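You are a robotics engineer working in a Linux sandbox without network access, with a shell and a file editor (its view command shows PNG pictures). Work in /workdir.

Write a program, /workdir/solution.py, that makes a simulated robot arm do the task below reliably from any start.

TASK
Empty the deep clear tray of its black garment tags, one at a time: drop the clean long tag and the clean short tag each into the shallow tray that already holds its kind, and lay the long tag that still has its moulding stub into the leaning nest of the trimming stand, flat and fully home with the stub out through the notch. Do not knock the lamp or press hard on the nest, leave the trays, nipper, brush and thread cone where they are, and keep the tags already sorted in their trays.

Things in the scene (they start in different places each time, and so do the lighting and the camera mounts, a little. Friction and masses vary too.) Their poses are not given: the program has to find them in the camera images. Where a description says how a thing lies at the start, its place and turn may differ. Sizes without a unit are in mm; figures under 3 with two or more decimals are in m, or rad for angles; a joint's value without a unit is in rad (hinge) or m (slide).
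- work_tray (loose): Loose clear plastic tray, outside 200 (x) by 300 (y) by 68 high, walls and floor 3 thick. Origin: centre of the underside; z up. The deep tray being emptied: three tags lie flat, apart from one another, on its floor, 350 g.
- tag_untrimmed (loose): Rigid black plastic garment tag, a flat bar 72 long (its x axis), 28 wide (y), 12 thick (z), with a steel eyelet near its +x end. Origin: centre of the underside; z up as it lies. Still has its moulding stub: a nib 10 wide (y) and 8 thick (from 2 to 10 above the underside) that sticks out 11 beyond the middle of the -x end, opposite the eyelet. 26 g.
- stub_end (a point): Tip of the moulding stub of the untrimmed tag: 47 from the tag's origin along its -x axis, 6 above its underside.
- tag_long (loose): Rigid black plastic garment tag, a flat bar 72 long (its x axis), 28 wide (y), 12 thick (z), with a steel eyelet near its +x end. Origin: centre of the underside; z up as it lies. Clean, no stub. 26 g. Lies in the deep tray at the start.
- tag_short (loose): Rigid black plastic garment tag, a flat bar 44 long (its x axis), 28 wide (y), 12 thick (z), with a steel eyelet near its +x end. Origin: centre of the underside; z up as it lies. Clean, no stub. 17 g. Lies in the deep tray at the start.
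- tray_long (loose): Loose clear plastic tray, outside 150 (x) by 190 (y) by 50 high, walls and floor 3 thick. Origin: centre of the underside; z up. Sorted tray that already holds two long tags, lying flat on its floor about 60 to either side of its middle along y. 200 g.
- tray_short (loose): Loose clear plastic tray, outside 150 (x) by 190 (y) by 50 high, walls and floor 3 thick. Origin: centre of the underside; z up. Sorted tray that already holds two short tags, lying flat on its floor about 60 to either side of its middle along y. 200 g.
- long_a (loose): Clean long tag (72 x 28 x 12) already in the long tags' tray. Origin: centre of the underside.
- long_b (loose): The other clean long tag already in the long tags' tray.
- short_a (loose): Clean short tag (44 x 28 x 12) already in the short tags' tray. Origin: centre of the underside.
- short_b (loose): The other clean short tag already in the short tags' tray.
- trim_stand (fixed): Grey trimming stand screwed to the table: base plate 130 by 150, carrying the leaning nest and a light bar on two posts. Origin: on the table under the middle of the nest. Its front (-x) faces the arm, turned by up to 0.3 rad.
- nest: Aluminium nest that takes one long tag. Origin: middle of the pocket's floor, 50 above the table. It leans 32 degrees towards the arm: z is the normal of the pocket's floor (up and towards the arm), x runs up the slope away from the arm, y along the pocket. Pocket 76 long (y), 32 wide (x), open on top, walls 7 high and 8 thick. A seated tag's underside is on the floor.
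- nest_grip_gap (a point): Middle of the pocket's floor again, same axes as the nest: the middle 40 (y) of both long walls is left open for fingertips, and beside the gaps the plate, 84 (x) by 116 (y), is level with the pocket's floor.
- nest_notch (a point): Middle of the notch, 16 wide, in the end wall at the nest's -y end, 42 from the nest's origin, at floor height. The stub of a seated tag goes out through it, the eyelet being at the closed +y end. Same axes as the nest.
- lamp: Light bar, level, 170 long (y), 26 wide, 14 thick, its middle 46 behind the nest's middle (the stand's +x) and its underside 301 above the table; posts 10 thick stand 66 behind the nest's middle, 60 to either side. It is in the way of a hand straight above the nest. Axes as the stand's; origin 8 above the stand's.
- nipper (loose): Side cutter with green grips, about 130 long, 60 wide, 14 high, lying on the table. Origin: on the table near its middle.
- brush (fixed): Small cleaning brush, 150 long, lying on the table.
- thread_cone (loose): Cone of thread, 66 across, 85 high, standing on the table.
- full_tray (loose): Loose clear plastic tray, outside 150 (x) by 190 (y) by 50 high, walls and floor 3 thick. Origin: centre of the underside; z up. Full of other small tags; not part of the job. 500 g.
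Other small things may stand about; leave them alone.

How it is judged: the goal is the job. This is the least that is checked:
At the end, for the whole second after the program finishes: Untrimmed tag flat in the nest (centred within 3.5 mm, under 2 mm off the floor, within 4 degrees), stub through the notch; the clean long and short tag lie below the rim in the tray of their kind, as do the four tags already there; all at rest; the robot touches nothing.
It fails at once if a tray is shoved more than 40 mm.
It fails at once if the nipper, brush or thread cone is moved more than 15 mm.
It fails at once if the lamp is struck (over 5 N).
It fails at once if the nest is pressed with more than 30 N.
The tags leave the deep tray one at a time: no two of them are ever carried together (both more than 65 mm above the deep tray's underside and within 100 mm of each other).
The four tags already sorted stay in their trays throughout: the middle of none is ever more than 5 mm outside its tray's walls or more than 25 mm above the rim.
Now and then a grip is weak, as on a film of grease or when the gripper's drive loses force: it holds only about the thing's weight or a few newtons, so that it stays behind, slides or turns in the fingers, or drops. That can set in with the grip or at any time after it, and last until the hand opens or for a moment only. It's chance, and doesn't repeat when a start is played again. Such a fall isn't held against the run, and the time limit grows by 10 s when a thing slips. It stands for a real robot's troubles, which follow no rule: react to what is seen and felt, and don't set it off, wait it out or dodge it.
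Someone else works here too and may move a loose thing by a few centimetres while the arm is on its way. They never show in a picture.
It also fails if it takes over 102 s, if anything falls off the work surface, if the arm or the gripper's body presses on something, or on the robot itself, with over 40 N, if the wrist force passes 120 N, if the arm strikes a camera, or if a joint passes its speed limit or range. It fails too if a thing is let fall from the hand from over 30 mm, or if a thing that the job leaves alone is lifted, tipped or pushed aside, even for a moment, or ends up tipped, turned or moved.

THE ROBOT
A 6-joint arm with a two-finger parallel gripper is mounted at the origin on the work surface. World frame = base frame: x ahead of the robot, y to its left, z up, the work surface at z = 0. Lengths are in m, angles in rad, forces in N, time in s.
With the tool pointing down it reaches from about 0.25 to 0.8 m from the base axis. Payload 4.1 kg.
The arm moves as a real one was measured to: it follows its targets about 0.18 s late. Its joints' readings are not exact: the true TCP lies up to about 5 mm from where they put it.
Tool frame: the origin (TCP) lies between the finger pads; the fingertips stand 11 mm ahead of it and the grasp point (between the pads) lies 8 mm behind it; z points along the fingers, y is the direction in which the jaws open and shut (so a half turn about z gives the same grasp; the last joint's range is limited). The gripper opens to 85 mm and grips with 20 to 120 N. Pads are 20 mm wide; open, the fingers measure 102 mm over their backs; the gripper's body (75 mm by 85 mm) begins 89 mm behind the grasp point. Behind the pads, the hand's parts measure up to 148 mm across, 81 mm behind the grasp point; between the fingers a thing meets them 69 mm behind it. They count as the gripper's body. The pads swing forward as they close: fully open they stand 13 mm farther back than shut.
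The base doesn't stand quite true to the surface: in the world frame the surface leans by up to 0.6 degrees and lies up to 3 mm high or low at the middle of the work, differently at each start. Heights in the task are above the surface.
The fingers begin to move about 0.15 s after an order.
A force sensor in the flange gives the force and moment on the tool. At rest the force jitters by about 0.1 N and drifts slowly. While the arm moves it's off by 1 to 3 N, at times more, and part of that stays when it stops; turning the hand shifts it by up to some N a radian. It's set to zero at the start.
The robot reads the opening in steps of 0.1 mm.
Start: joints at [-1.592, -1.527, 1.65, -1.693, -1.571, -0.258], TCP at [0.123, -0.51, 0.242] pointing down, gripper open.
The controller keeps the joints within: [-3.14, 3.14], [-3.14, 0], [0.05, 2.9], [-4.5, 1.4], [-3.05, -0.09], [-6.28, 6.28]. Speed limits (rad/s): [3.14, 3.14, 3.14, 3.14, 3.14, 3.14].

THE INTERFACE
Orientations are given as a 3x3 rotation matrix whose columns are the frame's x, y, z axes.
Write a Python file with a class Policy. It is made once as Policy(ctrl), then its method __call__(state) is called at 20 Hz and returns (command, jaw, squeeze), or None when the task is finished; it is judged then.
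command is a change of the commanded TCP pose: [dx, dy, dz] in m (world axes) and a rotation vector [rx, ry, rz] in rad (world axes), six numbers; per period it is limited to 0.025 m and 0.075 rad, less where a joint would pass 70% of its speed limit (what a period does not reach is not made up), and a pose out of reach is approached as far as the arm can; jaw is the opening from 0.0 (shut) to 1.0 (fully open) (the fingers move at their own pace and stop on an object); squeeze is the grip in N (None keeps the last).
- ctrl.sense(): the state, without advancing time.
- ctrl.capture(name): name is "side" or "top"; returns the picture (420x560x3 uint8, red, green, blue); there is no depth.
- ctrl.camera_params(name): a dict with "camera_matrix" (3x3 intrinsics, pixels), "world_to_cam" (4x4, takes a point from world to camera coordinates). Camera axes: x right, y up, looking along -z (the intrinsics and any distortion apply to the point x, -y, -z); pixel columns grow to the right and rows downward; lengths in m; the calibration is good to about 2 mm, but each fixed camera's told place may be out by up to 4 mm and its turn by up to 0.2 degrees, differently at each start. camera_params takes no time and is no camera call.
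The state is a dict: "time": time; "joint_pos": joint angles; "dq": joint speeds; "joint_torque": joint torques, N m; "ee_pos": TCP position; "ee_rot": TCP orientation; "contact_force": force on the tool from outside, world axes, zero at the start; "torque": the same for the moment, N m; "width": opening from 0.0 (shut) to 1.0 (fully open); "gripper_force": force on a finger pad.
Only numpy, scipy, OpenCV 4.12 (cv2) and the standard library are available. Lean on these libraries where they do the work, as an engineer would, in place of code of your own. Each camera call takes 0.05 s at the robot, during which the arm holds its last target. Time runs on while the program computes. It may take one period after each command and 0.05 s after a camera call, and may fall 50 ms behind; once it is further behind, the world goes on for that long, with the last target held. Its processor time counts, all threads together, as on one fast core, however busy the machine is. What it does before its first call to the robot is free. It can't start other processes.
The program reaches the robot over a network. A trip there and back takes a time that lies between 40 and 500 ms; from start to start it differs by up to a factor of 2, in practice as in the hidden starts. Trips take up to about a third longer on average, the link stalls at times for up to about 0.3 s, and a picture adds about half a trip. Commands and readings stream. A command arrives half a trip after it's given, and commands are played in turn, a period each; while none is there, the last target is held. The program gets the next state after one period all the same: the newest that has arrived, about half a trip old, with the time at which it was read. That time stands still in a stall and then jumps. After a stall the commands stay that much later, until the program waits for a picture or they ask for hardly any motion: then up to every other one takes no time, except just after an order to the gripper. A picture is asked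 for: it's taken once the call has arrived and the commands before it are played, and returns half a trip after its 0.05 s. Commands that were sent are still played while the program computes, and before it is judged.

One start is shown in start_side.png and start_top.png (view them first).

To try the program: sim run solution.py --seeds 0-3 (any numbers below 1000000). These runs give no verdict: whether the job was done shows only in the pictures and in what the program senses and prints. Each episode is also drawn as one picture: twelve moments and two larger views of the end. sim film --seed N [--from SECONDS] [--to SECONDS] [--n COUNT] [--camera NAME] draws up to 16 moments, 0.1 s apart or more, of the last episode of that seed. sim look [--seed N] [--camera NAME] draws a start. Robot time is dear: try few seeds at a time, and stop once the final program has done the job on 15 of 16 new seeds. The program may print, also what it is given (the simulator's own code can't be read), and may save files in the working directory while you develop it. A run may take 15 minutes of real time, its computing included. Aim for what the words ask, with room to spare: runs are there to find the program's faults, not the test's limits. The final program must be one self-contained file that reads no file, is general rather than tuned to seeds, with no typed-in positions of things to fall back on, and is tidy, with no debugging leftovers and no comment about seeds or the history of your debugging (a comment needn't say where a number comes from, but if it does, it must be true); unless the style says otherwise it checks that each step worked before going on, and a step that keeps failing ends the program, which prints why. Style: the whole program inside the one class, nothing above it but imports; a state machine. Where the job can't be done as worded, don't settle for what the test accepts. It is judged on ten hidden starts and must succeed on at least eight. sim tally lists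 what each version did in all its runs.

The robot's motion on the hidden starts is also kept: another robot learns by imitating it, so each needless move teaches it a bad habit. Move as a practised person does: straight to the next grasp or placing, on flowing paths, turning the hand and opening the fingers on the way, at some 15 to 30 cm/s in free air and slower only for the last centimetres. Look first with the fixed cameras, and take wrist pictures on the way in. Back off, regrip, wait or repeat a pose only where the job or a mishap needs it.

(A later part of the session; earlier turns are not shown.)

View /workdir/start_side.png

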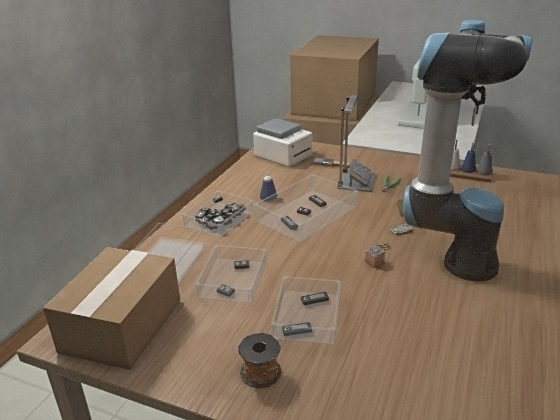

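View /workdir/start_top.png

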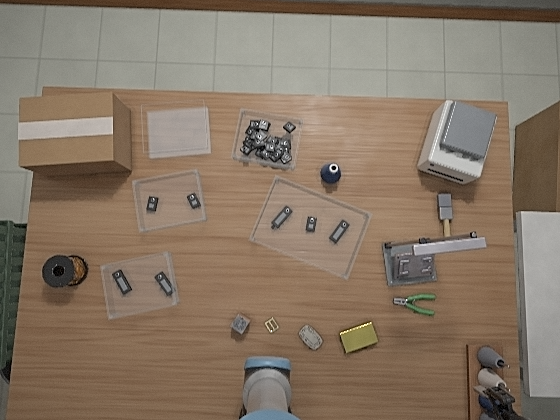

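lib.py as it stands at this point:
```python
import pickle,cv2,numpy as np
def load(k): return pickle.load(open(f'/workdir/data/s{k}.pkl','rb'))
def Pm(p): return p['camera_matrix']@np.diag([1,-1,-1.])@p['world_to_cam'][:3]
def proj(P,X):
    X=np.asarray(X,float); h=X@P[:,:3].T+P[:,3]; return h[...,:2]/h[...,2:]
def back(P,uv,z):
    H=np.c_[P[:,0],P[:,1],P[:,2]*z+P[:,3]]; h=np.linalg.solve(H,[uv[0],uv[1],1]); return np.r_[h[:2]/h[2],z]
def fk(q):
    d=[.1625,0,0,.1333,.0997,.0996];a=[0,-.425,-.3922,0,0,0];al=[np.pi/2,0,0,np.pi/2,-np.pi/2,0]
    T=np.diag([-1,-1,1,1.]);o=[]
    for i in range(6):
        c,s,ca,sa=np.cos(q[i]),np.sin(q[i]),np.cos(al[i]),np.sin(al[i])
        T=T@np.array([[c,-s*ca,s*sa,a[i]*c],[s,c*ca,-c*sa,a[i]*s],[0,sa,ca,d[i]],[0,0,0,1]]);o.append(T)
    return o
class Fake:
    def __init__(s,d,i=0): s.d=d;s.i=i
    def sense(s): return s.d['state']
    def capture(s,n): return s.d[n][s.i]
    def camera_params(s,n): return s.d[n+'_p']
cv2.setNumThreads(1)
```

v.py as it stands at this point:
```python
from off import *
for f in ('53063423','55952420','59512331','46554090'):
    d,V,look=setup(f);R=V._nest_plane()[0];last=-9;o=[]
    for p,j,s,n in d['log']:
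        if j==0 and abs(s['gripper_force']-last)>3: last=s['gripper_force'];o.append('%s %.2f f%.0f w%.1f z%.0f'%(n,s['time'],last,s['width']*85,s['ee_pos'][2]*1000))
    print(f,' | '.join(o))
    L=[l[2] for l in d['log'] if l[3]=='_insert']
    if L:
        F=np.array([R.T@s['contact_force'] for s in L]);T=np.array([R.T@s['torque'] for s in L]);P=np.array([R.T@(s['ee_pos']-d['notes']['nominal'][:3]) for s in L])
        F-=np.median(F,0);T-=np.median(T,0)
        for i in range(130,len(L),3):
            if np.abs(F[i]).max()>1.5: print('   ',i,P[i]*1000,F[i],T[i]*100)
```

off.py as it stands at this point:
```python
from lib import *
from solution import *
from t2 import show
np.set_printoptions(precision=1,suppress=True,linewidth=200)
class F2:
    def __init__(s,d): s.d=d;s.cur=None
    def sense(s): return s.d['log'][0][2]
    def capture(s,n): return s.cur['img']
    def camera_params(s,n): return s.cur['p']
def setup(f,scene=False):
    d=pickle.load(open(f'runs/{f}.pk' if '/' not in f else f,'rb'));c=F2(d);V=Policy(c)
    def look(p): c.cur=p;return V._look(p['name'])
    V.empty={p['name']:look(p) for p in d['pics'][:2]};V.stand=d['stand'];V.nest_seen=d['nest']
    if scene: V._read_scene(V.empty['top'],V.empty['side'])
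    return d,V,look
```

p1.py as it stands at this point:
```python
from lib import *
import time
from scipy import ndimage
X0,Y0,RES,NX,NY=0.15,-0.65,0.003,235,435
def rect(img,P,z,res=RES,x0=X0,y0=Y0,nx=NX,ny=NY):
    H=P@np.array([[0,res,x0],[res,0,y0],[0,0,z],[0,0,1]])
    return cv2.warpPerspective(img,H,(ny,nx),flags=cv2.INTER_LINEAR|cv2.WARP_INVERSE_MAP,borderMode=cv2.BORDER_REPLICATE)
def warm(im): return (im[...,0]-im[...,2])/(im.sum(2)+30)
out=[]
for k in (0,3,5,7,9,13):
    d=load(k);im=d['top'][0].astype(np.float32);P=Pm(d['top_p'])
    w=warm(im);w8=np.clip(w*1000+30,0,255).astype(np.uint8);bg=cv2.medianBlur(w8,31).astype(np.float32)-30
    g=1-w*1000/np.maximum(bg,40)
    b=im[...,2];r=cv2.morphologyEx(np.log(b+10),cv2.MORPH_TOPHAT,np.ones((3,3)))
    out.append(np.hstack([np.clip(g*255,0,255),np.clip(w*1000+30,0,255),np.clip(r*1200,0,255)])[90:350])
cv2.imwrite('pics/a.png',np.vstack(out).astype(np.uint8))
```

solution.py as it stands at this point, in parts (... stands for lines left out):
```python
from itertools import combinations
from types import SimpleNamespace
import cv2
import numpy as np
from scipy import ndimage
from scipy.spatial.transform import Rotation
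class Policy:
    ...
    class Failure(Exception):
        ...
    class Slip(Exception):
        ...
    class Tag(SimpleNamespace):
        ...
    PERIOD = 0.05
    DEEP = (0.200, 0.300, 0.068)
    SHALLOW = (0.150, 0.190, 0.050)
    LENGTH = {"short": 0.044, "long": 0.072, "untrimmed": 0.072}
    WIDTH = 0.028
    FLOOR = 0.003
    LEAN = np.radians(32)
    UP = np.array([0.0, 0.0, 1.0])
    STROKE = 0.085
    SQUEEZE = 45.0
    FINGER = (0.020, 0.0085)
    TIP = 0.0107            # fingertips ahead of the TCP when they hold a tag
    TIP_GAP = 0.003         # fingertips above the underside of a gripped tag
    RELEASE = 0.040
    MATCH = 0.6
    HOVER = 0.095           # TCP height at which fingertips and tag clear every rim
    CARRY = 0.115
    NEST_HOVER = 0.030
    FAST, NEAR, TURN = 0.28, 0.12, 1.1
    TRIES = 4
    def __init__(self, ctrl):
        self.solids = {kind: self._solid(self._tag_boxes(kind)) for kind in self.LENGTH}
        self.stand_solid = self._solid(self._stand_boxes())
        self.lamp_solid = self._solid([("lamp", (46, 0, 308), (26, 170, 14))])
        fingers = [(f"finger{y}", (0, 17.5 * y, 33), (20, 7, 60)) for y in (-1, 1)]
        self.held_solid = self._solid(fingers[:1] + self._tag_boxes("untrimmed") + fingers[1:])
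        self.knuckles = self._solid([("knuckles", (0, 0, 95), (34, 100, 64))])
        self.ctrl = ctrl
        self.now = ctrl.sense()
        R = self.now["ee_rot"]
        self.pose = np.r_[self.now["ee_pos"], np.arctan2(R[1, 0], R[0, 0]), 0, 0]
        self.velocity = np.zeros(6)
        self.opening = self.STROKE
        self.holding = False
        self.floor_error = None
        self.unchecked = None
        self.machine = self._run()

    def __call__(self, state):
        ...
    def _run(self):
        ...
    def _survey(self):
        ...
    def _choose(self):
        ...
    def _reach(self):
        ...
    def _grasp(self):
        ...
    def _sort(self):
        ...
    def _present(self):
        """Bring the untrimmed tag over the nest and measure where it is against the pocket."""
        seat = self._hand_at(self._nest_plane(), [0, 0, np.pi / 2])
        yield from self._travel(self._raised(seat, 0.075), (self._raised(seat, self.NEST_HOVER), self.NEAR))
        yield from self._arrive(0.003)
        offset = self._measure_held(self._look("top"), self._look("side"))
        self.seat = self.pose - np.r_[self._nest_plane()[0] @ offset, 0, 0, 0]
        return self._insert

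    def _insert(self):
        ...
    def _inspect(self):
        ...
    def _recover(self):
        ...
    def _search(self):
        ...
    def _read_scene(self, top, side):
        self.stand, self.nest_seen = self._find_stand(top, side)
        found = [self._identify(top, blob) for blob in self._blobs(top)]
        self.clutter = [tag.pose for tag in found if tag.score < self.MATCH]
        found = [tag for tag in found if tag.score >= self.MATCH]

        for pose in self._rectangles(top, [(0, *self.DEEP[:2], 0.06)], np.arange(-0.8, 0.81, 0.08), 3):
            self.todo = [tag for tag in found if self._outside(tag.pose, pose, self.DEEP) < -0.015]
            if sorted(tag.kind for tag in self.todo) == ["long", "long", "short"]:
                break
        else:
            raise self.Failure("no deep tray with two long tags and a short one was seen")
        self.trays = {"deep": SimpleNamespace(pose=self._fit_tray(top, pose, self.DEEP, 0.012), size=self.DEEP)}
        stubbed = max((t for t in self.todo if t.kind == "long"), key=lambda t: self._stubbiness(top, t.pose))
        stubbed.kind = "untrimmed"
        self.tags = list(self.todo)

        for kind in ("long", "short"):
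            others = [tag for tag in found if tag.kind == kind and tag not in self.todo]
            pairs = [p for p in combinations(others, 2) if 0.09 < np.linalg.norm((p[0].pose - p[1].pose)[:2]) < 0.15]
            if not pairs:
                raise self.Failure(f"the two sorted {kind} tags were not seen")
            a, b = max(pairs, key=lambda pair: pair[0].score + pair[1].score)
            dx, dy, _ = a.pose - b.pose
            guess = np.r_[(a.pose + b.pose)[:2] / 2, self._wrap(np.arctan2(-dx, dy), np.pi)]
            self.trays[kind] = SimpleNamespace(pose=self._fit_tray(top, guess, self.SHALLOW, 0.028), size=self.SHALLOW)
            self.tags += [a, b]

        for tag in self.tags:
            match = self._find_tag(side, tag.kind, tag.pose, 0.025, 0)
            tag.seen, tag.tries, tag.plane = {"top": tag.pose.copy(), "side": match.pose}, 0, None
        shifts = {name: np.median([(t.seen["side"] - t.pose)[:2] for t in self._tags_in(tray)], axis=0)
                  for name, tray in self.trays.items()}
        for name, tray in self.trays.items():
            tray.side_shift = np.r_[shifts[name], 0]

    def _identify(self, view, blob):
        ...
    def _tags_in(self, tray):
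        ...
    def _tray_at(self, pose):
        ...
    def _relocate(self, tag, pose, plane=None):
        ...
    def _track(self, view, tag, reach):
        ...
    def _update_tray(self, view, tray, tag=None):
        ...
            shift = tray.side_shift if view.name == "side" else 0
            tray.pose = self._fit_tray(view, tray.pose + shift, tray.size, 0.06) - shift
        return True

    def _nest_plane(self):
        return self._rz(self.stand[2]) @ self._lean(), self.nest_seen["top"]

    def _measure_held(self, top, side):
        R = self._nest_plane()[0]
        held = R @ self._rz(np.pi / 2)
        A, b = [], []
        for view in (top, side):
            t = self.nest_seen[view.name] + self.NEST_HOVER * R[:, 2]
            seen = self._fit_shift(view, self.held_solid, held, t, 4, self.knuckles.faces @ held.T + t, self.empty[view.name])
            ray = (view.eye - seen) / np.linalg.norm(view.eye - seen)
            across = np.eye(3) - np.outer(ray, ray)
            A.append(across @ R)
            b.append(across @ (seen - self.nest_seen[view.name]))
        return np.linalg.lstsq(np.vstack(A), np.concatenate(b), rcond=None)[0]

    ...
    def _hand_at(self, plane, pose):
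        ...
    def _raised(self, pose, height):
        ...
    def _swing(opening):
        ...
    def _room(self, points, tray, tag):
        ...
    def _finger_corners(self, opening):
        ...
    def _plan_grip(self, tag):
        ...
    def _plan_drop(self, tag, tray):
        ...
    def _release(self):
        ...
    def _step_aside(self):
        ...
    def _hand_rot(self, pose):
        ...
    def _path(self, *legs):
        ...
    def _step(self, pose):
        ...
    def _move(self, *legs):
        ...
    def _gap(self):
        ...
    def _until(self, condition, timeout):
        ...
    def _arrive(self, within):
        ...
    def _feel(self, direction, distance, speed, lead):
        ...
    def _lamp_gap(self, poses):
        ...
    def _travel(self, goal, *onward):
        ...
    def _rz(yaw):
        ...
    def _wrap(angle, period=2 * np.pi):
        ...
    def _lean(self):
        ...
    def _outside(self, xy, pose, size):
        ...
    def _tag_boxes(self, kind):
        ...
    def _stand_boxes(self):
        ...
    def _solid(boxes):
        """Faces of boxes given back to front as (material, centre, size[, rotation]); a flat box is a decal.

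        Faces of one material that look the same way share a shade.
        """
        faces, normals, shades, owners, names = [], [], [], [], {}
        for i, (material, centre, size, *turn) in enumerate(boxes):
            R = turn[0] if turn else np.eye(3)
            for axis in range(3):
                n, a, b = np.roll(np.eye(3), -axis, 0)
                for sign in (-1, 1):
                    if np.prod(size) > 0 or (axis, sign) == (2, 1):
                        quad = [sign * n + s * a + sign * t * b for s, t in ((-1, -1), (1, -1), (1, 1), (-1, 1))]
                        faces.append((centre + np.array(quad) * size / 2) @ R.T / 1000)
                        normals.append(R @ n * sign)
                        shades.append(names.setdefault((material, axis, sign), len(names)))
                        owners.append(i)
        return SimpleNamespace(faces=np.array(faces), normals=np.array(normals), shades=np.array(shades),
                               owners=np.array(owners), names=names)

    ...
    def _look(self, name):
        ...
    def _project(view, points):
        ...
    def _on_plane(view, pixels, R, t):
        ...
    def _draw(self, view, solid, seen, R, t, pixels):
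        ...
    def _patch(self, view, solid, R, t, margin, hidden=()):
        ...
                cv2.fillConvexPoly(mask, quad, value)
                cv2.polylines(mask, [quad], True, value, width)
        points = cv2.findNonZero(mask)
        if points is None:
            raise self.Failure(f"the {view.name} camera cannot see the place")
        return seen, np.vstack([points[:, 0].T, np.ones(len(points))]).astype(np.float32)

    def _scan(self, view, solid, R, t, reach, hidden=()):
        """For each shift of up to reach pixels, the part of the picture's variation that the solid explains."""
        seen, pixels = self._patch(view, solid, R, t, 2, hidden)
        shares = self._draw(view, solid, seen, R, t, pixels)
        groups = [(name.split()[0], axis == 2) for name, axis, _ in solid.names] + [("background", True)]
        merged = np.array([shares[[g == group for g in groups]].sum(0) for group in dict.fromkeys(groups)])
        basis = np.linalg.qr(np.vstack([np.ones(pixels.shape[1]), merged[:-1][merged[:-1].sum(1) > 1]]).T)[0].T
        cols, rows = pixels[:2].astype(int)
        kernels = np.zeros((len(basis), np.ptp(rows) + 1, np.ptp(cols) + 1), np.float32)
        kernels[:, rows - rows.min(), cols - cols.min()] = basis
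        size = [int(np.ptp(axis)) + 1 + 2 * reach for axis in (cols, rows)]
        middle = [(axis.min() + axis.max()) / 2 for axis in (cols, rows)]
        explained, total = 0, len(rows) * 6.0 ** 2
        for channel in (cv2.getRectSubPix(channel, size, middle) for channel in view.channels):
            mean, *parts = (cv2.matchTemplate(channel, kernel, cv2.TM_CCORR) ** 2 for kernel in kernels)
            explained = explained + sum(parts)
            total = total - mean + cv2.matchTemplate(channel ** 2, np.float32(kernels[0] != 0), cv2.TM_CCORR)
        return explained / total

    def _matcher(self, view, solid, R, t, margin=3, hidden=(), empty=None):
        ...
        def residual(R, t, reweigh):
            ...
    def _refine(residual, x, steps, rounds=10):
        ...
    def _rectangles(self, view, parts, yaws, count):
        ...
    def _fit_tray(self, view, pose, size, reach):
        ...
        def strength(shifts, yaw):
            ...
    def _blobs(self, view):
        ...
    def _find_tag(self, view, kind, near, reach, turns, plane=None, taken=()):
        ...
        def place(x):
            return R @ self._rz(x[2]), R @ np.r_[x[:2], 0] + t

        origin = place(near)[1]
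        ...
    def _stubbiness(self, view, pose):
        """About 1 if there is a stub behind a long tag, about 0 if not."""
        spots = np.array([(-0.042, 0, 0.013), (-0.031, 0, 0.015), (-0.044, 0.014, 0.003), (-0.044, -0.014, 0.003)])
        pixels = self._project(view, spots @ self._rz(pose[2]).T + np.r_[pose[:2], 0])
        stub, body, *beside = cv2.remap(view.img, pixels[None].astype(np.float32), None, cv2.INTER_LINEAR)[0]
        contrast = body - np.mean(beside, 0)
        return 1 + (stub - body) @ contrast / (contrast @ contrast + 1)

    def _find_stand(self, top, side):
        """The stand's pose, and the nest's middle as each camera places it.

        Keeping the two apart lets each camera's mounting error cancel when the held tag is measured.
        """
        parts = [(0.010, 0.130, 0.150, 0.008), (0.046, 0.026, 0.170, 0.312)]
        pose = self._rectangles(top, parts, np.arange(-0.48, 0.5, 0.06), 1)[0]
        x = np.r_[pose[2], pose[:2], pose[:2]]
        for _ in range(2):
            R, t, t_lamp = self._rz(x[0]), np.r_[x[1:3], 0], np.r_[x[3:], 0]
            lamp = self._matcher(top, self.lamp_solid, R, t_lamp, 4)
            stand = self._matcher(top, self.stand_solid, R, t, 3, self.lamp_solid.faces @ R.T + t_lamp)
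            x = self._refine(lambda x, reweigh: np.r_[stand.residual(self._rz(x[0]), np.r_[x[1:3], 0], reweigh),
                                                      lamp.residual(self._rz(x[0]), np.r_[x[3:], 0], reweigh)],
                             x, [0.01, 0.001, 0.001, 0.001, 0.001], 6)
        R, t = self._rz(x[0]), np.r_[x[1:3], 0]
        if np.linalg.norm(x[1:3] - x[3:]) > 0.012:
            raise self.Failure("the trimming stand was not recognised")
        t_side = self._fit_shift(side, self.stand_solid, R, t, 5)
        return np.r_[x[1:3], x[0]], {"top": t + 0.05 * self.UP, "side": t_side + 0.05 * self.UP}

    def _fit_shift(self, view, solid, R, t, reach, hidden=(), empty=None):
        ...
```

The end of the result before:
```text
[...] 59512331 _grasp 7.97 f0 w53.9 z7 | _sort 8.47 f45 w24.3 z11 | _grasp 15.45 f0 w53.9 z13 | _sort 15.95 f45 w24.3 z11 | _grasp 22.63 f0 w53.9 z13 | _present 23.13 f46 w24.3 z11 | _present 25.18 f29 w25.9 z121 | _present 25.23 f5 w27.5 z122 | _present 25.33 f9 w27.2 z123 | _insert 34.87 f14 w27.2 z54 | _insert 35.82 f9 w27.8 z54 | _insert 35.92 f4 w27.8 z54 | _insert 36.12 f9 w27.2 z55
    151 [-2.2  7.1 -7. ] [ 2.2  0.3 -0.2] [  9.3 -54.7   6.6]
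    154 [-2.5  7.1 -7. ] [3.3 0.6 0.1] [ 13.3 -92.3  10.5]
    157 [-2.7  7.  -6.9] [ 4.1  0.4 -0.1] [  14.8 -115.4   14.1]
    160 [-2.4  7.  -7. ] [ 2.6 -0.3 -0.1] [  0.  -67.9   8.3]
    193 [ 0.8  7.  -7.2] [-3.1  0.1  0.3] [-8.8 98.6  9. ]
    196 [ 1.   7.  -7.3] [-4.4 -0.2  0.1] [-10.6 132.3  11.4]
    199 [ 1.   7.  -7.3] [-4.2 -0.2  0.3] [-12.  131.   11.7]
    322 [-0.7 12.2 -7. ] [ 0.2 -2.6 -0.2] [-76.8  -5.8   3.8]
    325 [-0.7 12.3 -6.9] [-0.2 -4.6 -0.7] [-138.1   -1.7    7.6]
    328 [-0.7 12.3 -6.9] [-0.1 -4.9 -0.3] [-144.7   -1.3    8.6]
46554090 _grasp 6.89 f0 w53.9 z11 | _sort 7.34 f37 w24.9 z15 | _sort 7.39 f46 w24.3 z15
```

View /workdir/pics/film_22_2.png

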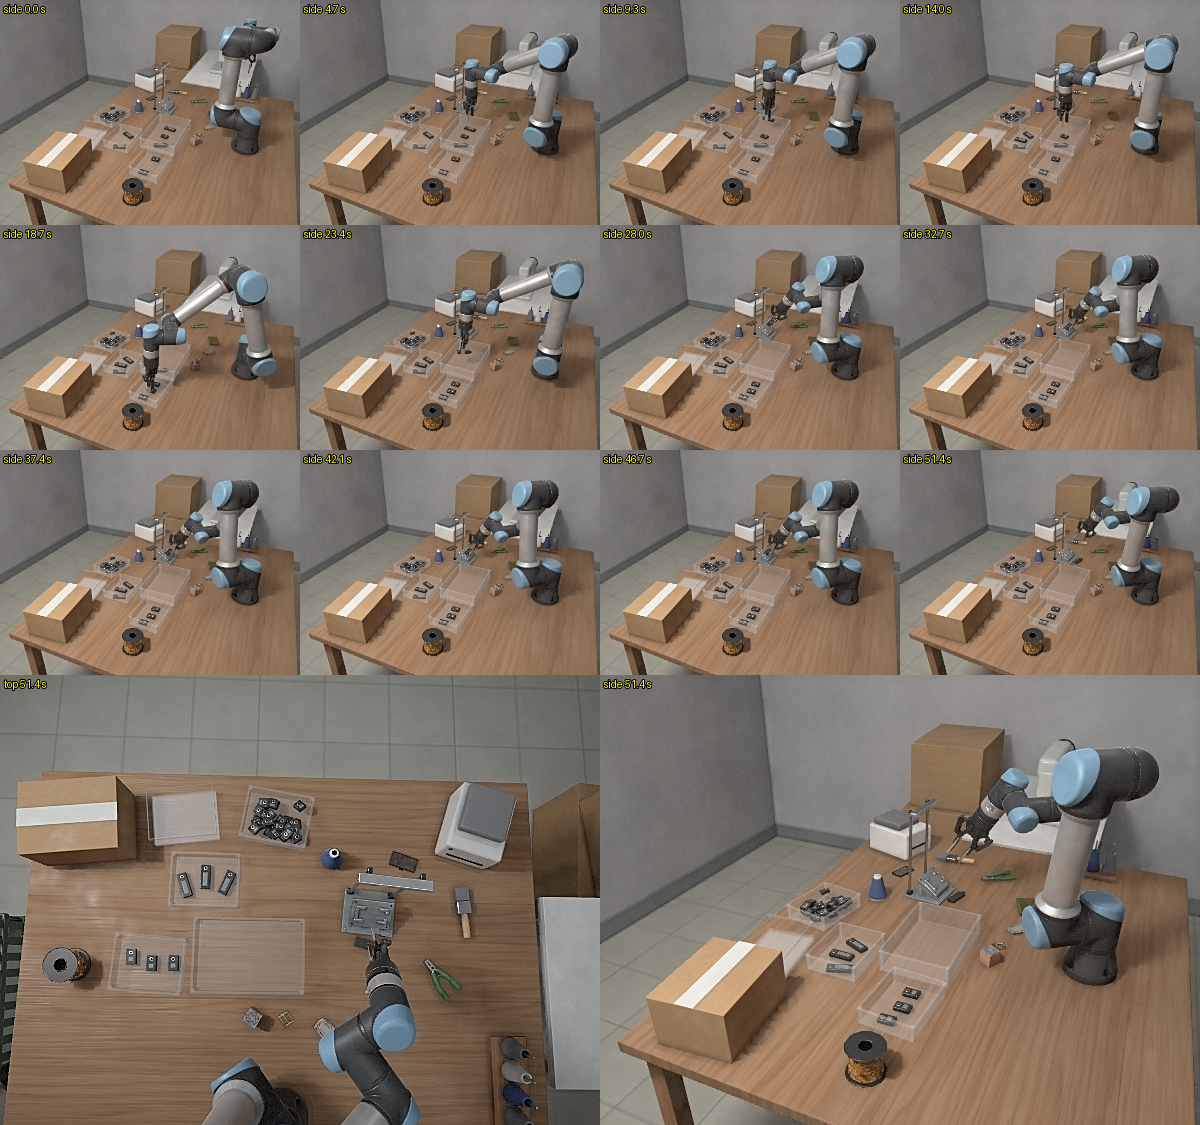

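```bash
cd /workdir; python3 - <<'E'
import re
s=open('solution.py').read()
def sub(name,new):
    global s
    m=re.search(r'(    @staticmethod\n)?    def %s\(.*?(?=\n    (def |@static|# ---)|\Z)'%name,s,re.S)
    assert m,name
    s=s[:m.start()]+new.strip('\n')+('\n' if new.strip() else '')+s[m.end()+(0 if new.strip() else 1):]
def rep(a,b):
    global s
    assert a in s,a
    s=s.replace(a,b)

sub('_draw','''
    def _draw(self, view, solid, seen, faces, pixels):
        """The share of each pixel that each shade covers; the last row is the background's."""
        quads = self._project(view, faces[seen])
        edges = np.roll(quads, -1, 1) - quads
        inward = edges[..., ::-1] * [1, -1] / (np.linalg.norm(edges, axis=2, keepdims=True) + 1e-9)
        lines = np.dstack([inward, -(inward * quads).sum(2)]).astype(np.float32)
        step = np.clip(lines @ pixels / 1.8 + 0.5, 0, 1)
        cover = np.maximum(step[:, 0] + step[:, 2] - 1, 0) * np.maximum(step[:, 1] + step[:, 3] - 1, 0)
        shares = np.zeros((len(solid.names) + 1, pixels.shape[1]), np.float32)
        shares[-1] = 1
        owners, shades = solid.owners[seen], solid.shades[seen]
        for owner in np.unique(owners)[::-1]:
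            mine = owners == owner
            shares[shades[mine]] += cover[mine] * shares[-1]
            shares[-1] *= np.maximum(1 - cover[mine].sum(0), 0)
        return shares
''')
sub('_patch','''
    def _patch(self, view, faces, margin, hidden):
        """The faces that a camera sees, and the pixels on and around them that the hidden faces leave free."""
        normals = np.cross(faces[:, 1] - faces[:, 0], faces[:, 2] - faces[:, 1])
        seen = (normals * (view.eye - faces[:, 0])).sum(1) > 0.02 * np.linalg.norm(normals, axis=1)
        mask = np.zeros(view.warm.shape, np.uint8)
        for group, value, width in ((faces[seen], 1, 2 * margin), (hidden, 0, 2)):
            for face in group:
                quad = self._project(view, face).round().astype(np.int32)
                cv2.fillConvexPoly(mask, quad, value)
                cv2.polylines(mask, [quad], True, value, width)
        points = cv2.findNonZero(mask)
        if points is None:
            raise self.Failure(f"the {view.name} camera cannot see the place")
        return seen, np.vstack([points[:, 0].T, np.ones(len(points))]).astype(np.float32)
''')
rep('def _scan(self, view, solid, R, t, reach, hidden=()):','def _scan(self, view, solid, faces, reach, hidden=()):')
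rep('''self._patch(view, solid, R, t, 2, hidden)
        shares = self._draw(view, solid, seen, R, t, pixels)''','''self._patch(view, faces, 2, hidden)
        shares = self._draw(view, solid, seen, faces, pixels)''')
sub('_matcher','''
    def _matcher(self, view, solid, faces, margin=3, hidden=(), empty=None):
        """Compares a picture with a solid placed about as in faces, giving each shade the colour that suits it best.

        The background is a smooth ramp. Given a picture `empty` of the scene without the solid, the
        background may also resemble that, and the tag, being in the open, is taken to have black sides.
        """
        seen, pixels = self._patch(view, faces, margin, hidden)
        cols, rows = pixels[:2].astype(int)
        colours = view.img[rows, cols]
        ramps = pixels[:2] if empty is None else np.vstack([pixels[:2], empty.img[rows, cols].T])
        ramps = (ramps - ramps.mean(1, keepdims=True)) / 20
        pull = np.full(len(solid.names) + 1 + len(ramps), 0.02)
        dark = np.zeros((len(pull), 1))
        for (material, axis, _), shade in solid.names.items():
            if empty is not None and material == "body" and axis < 2:
                pull[shade], dark[shade] = 30, 35
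        match = SimpleNamespace(weight=np.ones(len(rows), np.float32))

        def residual(faces, reweigh):
            shares = self._draw(view, solid, seen, faces, pixels)
            basis = np.vstack([shares, shares[-1] * ramps])
            for _ in range(3 if reweigh else 1):
                weighted = (basis * match.weight).astype(float)
                match.colours = np.linalg.solve(weighted @ basis.T + np.diag(pull),
                                                weighted @ colours + pull[:, None] * dark)
                error = colours - basis.T @ match.colours
                if reweigh:
                    size = (error ** 2).mean(1) / 12.0 ** 2
                    match.weight, match.cost = 1 / (1 + size), np.log1p(size).mean()
            return np.vstack([error * np.sqrt(match.weight)[:, None], (match.colours - dark) * np.sqrt(pull)[:, None]]).ravel()

        match.residual = residual
        return match
''')
rep('''            return R @ self._rz(x[2]), R @ np.r_[x[:2], 0] + t

        origin = place(near)[1]''','''            return (solid.faces @ self._rz(x[2]).T + [x[0], x[1], 0]) @ R.T + t

        origin = R[:, :2] @ near[:2] + t''')
s=s.replace('*place(','place(')
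rep("faces, normals, shades, owners, names = [], [], [], [], {}","faces, shades, owners, names = [], [], [], {}")
rep("                        normals.append(R @ n * sign)\n","")
rep('''faces=np.array(faces), normals=np.array(normals), shades=np.array(shades),
                               owners''','''faces=np.array(faces), shades=np.array(shades), owners''')
sub('_fit_shift','')
sub('_find_stand','''
    def _find_stand(self, top):
        """The stand's pose. The lamp sharpens the yaw but has a place of its own, as the table may lean."""
        parts = [(0.010, 0.130, 0.150, 0.008), (0.046, 0.026, 0.170, 0.312)]
        pose = self._rectangles(top, parts, np.arange(-0.48, 0.5, 0.06), 1)[0]

        def place(x):
            return [solid.faces @ self._rz(x[2]).T + np.r_[xy, 0]
                    for solid, xy in ((self.stand_solid, x[:2]), (self.lamp_solid, x[3:]))]

        x = np.r_[pose, pose[:2]]
        for _ in range(2):
            stand, lamp = place(x)
            matches = self._matcher(top, self.stand_solid, stand, 3, lamp), self._matcher(top, self.lamp_solid, lamp, 4)
            x = self._refine(lambda x, reweigh: np.concatenate([m.residual(f, reweigh) for m, f in zip(matches, place(x))]),
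                             x, [0.001, 0.001, 0.01, 0.001, 0.001], 6)
        if np.linalg.norm(x[:2] - x[3:]) > 0.012:
            raise self.Failure("the trimming stand was not recognised")
        return x[:3]
''')
rep("self.stand, self.nest_seen = self._find_stand(top, side)","""self.stand = self._find_stand(top)
        self.nest = self._rz(self.stand[2]) @ self._lean(), np.r_[self.stand[:2], 0.05]""")
sub('_nest_plane','')
sub('_measure_held','''
    def _measure_held(self, views, hand):
        """Fit the tag and the fingers around it in both pictures, starting from the hand pose.

        Returns the tag's origin as the top camera sees it, how it sits in the grip (slid along its
        length, sunk along the fingers, pitched), and how well the model matches.
        """
        solid = self.held_solid
        R = self._hand_rot(hand) * [1, -1, -1]
        origin = hand[:3] - (self.TIP + self.TIP_GAP) * R[:, 2]
        is_tag = (solid.owners > 0) & (solid.owners < solid.owners.max())
        frames = [np.linalg.qr(np.c_[view.eye - origin, np.eye(3)])[0][:, [1, 2, 0]] for view in views]

        def in_grip(points, x):
            pitch = Rotation.from_rotvec([0, x[2], 0]).as_matrix()
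            return (points - 0.006 * self.UP) @ pitch.T + [x[0], 0, 0.006 - x[1]]

        def to_world(points, x, i):
            return points @ R.T + origin + frames[i][:, :2] @ x[3 + 2 * i:5 + 2 * i]

        def place(x, i):
            return to_world(np.where(is_tag[:, None, None], in_grip(solid.faces, x), solid.faces), x, i)

        def residual(x, reweigh):
            return np.concatenate([m.residual(place(x, i), reweigh) for i, m in enumerate(matches)]
                                  + [x[:3] / [0.006, 0.002, 0.03] * 30])

        x = np.zeros(7)
        for i, view in enumerate(views):
            scores = self._scan(view, solid, place(x, i), 5, to_world(self.knuckles.faces, x, i))
            pixel = self._project(view, origin) + cv2.minMaxLoc(scores)[3] - 5
            x[3 + 2 * i:5 + 2 * i] = self._on_plane(view, pixel, frames[i], origin)[0]
        for _ in range(2):
            hidden = [to_world(self.knuckles.faces, x, i) for i in range(2)]
            matches = [self._matcher(view, solid, place(x, i), 3, hidden[i], self.empty[view.name])
                       for i, view in enumerate(views)]
            x = self._refine(residual, x, [0.001, 0.001, 0.03] + [0.001] * 4, 7)
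        scores = [self._scan(view, solid, place(x, i), 1, hidden[i])[1, 1] for i, view in enumerate(views)]
        self.dbg = (x, [place(x, i) for i in range(2)], hidden, scores, [m.cost for m in matches])
        return SimpleNamespace(origin=to_world(in_grip(np.zeros(3), x), x, 0), slid=x[0], sunk=x[1], pitch=x[2],
                               score=scores[0])
''')
rep('''self._solid([("knuckles", (0, 0, 95), (34, 100, 64))])''','''self._solid([("links", (0, 0, 72), (26, 54, 24)), ("links", (0, 0, 108), (32, 96, 48))])''')
rep('''(0, 17.5 * y, 33), (20, 7, 60)) for y in (-1, 1)]''','''(0, 17.5 * y, 33), (20, 7, 60)) for y in (1, -1)]''')
open('solution.py','w').write(s)
E
cat > off.py <<'E'
from lib import *
from solution import *
import time
np.set_printoptions(precision=1,suppress=True,linewidth=200)
class F2:
    def __init__(s,d): s.d=d;s.cur=None
    def sense(s): return s.d['log'][0][2]
    def capture(s,n): return s.cur['img']
    def camera_params(s,n): return s.cur['p']
def setup(f,scene=False,cls=Policy):
    d=pickle.load(open(f'runs/{f}.pk' if '/' not in f else f,'rb'));c=F2(d);V=cls(c)
    def look(p): c.cur=p;return V._look(p['name'])
    V.empty={p['name']:look(p) for p in d['pics'][:2]};V.stand=d['stand'];V.nest=V._rz(V.stand[2])@V._lean(),np.r_[V.stand[:2],.05]
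    if scene: V._read_scene(V.empty['top'],V.empty['side'])
    return d,V,look
def show(V,vv,solid,faces,c,r=20,f=5,**kw):
    seen,px=V._patch(vv,faces,3,kw.get('hidden',()));m=V._matcher(vv,solid,faces,**kw);e=m.residual(faces,True).reshape(-1,3)[:len(m.weight)]/np.sqrt(m.weight)[:,None]
    cols,rows=px[:2].astype(int);mod=vv.img*0;mod[rows,cols]=vv.img[rows,cols]-e;er=vv.img*0;er[rows,cols]=128+2*e
    c=V._project(vv,c).astype(int)
    return np.hstack([cv2.resize(np.clip(a[c[1]-r:c[1]+r,c[0]-r:c[0]+r],0,255).astype(np.uint8),None,fx=f,fy=f,interpolation=cv2.INTER_NEAREST) for a in(vv.img*1.3,mod*1.3,er)])
E
cat > v.py <<'E'
from off import *
rows=[]
for f in ('53063423','55952420','59512331'):
    d,V,look=setup(f);R,t=V.nest;ps=[p for p in d['pics'] if p['state']=='_present']
    for p2 in (ps[:2],ps[4:]):
      vs=[look(p) for p in p2];hand=p2[0]['pose'];t0=time.time();h=V._measure_held(vs,hand);x,fa,hid,sc,co=V.dbg
      print(f,R.T@(h.origin-hand[:3])*1000+[0,0,13.7],x*[1000,1000,57,1000,1000,1000,1000],np.array(sc)*100,np.array(co)*100,time.time()-t0)
      rows.append(np.hstack([show(V,v,V.held_solid,fa[i],h.origin+R[:,2]*.02,20,7,hidden=hid[i],empty=V.empty[v.name]) for i,v in enumerate(vs)]))
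cv2.imwrite('pics/a.png',np.vstack(rows)[...,::-1])
E
OMP_NUM_THREADS=1 python3 v.py
```

View /workdir/pics/a.png

```text
53063423 [ 1.1 -3.9 -0.5] [-2.5  0.1  3.  -1.4  0.8  3.9 -0.6] [77.6 43. ] [48.4 27.4] 0.3565235137939453
53063423 [ 1.7 -6.7 -1.5] [-4.8  1.   1.1 -2.   1.5  3.3 -2.4] [54.8 51.8] [55.6 29.6] 0.3116469383239746
55952420 [ 2.2 -8.3 -1. ] [-6.7  0.1  1.9 -2.2  1.7 -7.   1.3] [80.2 61.1] [31.2 41.8] 0.35854339599609375
55952420 [ 2.4 -8.7 -0.2] [-7.1 -0.6 -1.7 -2.3  2.1 -8.6 -0.8] [60.5 54.4] [39.9 48. ] 0.3607630729675293
59512331 [-1.4 -7.9  2.4] [-3.6 -0.6 -1.1  1.5  4.7  1.4  7.6] [84.3 69.2] [41.  35.1] 0.3455772399902344
59512331 [-0.3 -8.8  2.8] [-4.5 -1.7 -0.4  0.2  4.5 -0.   6.3] [68.1 64.9] [38.9 36. ] 0.3023991584777832
```

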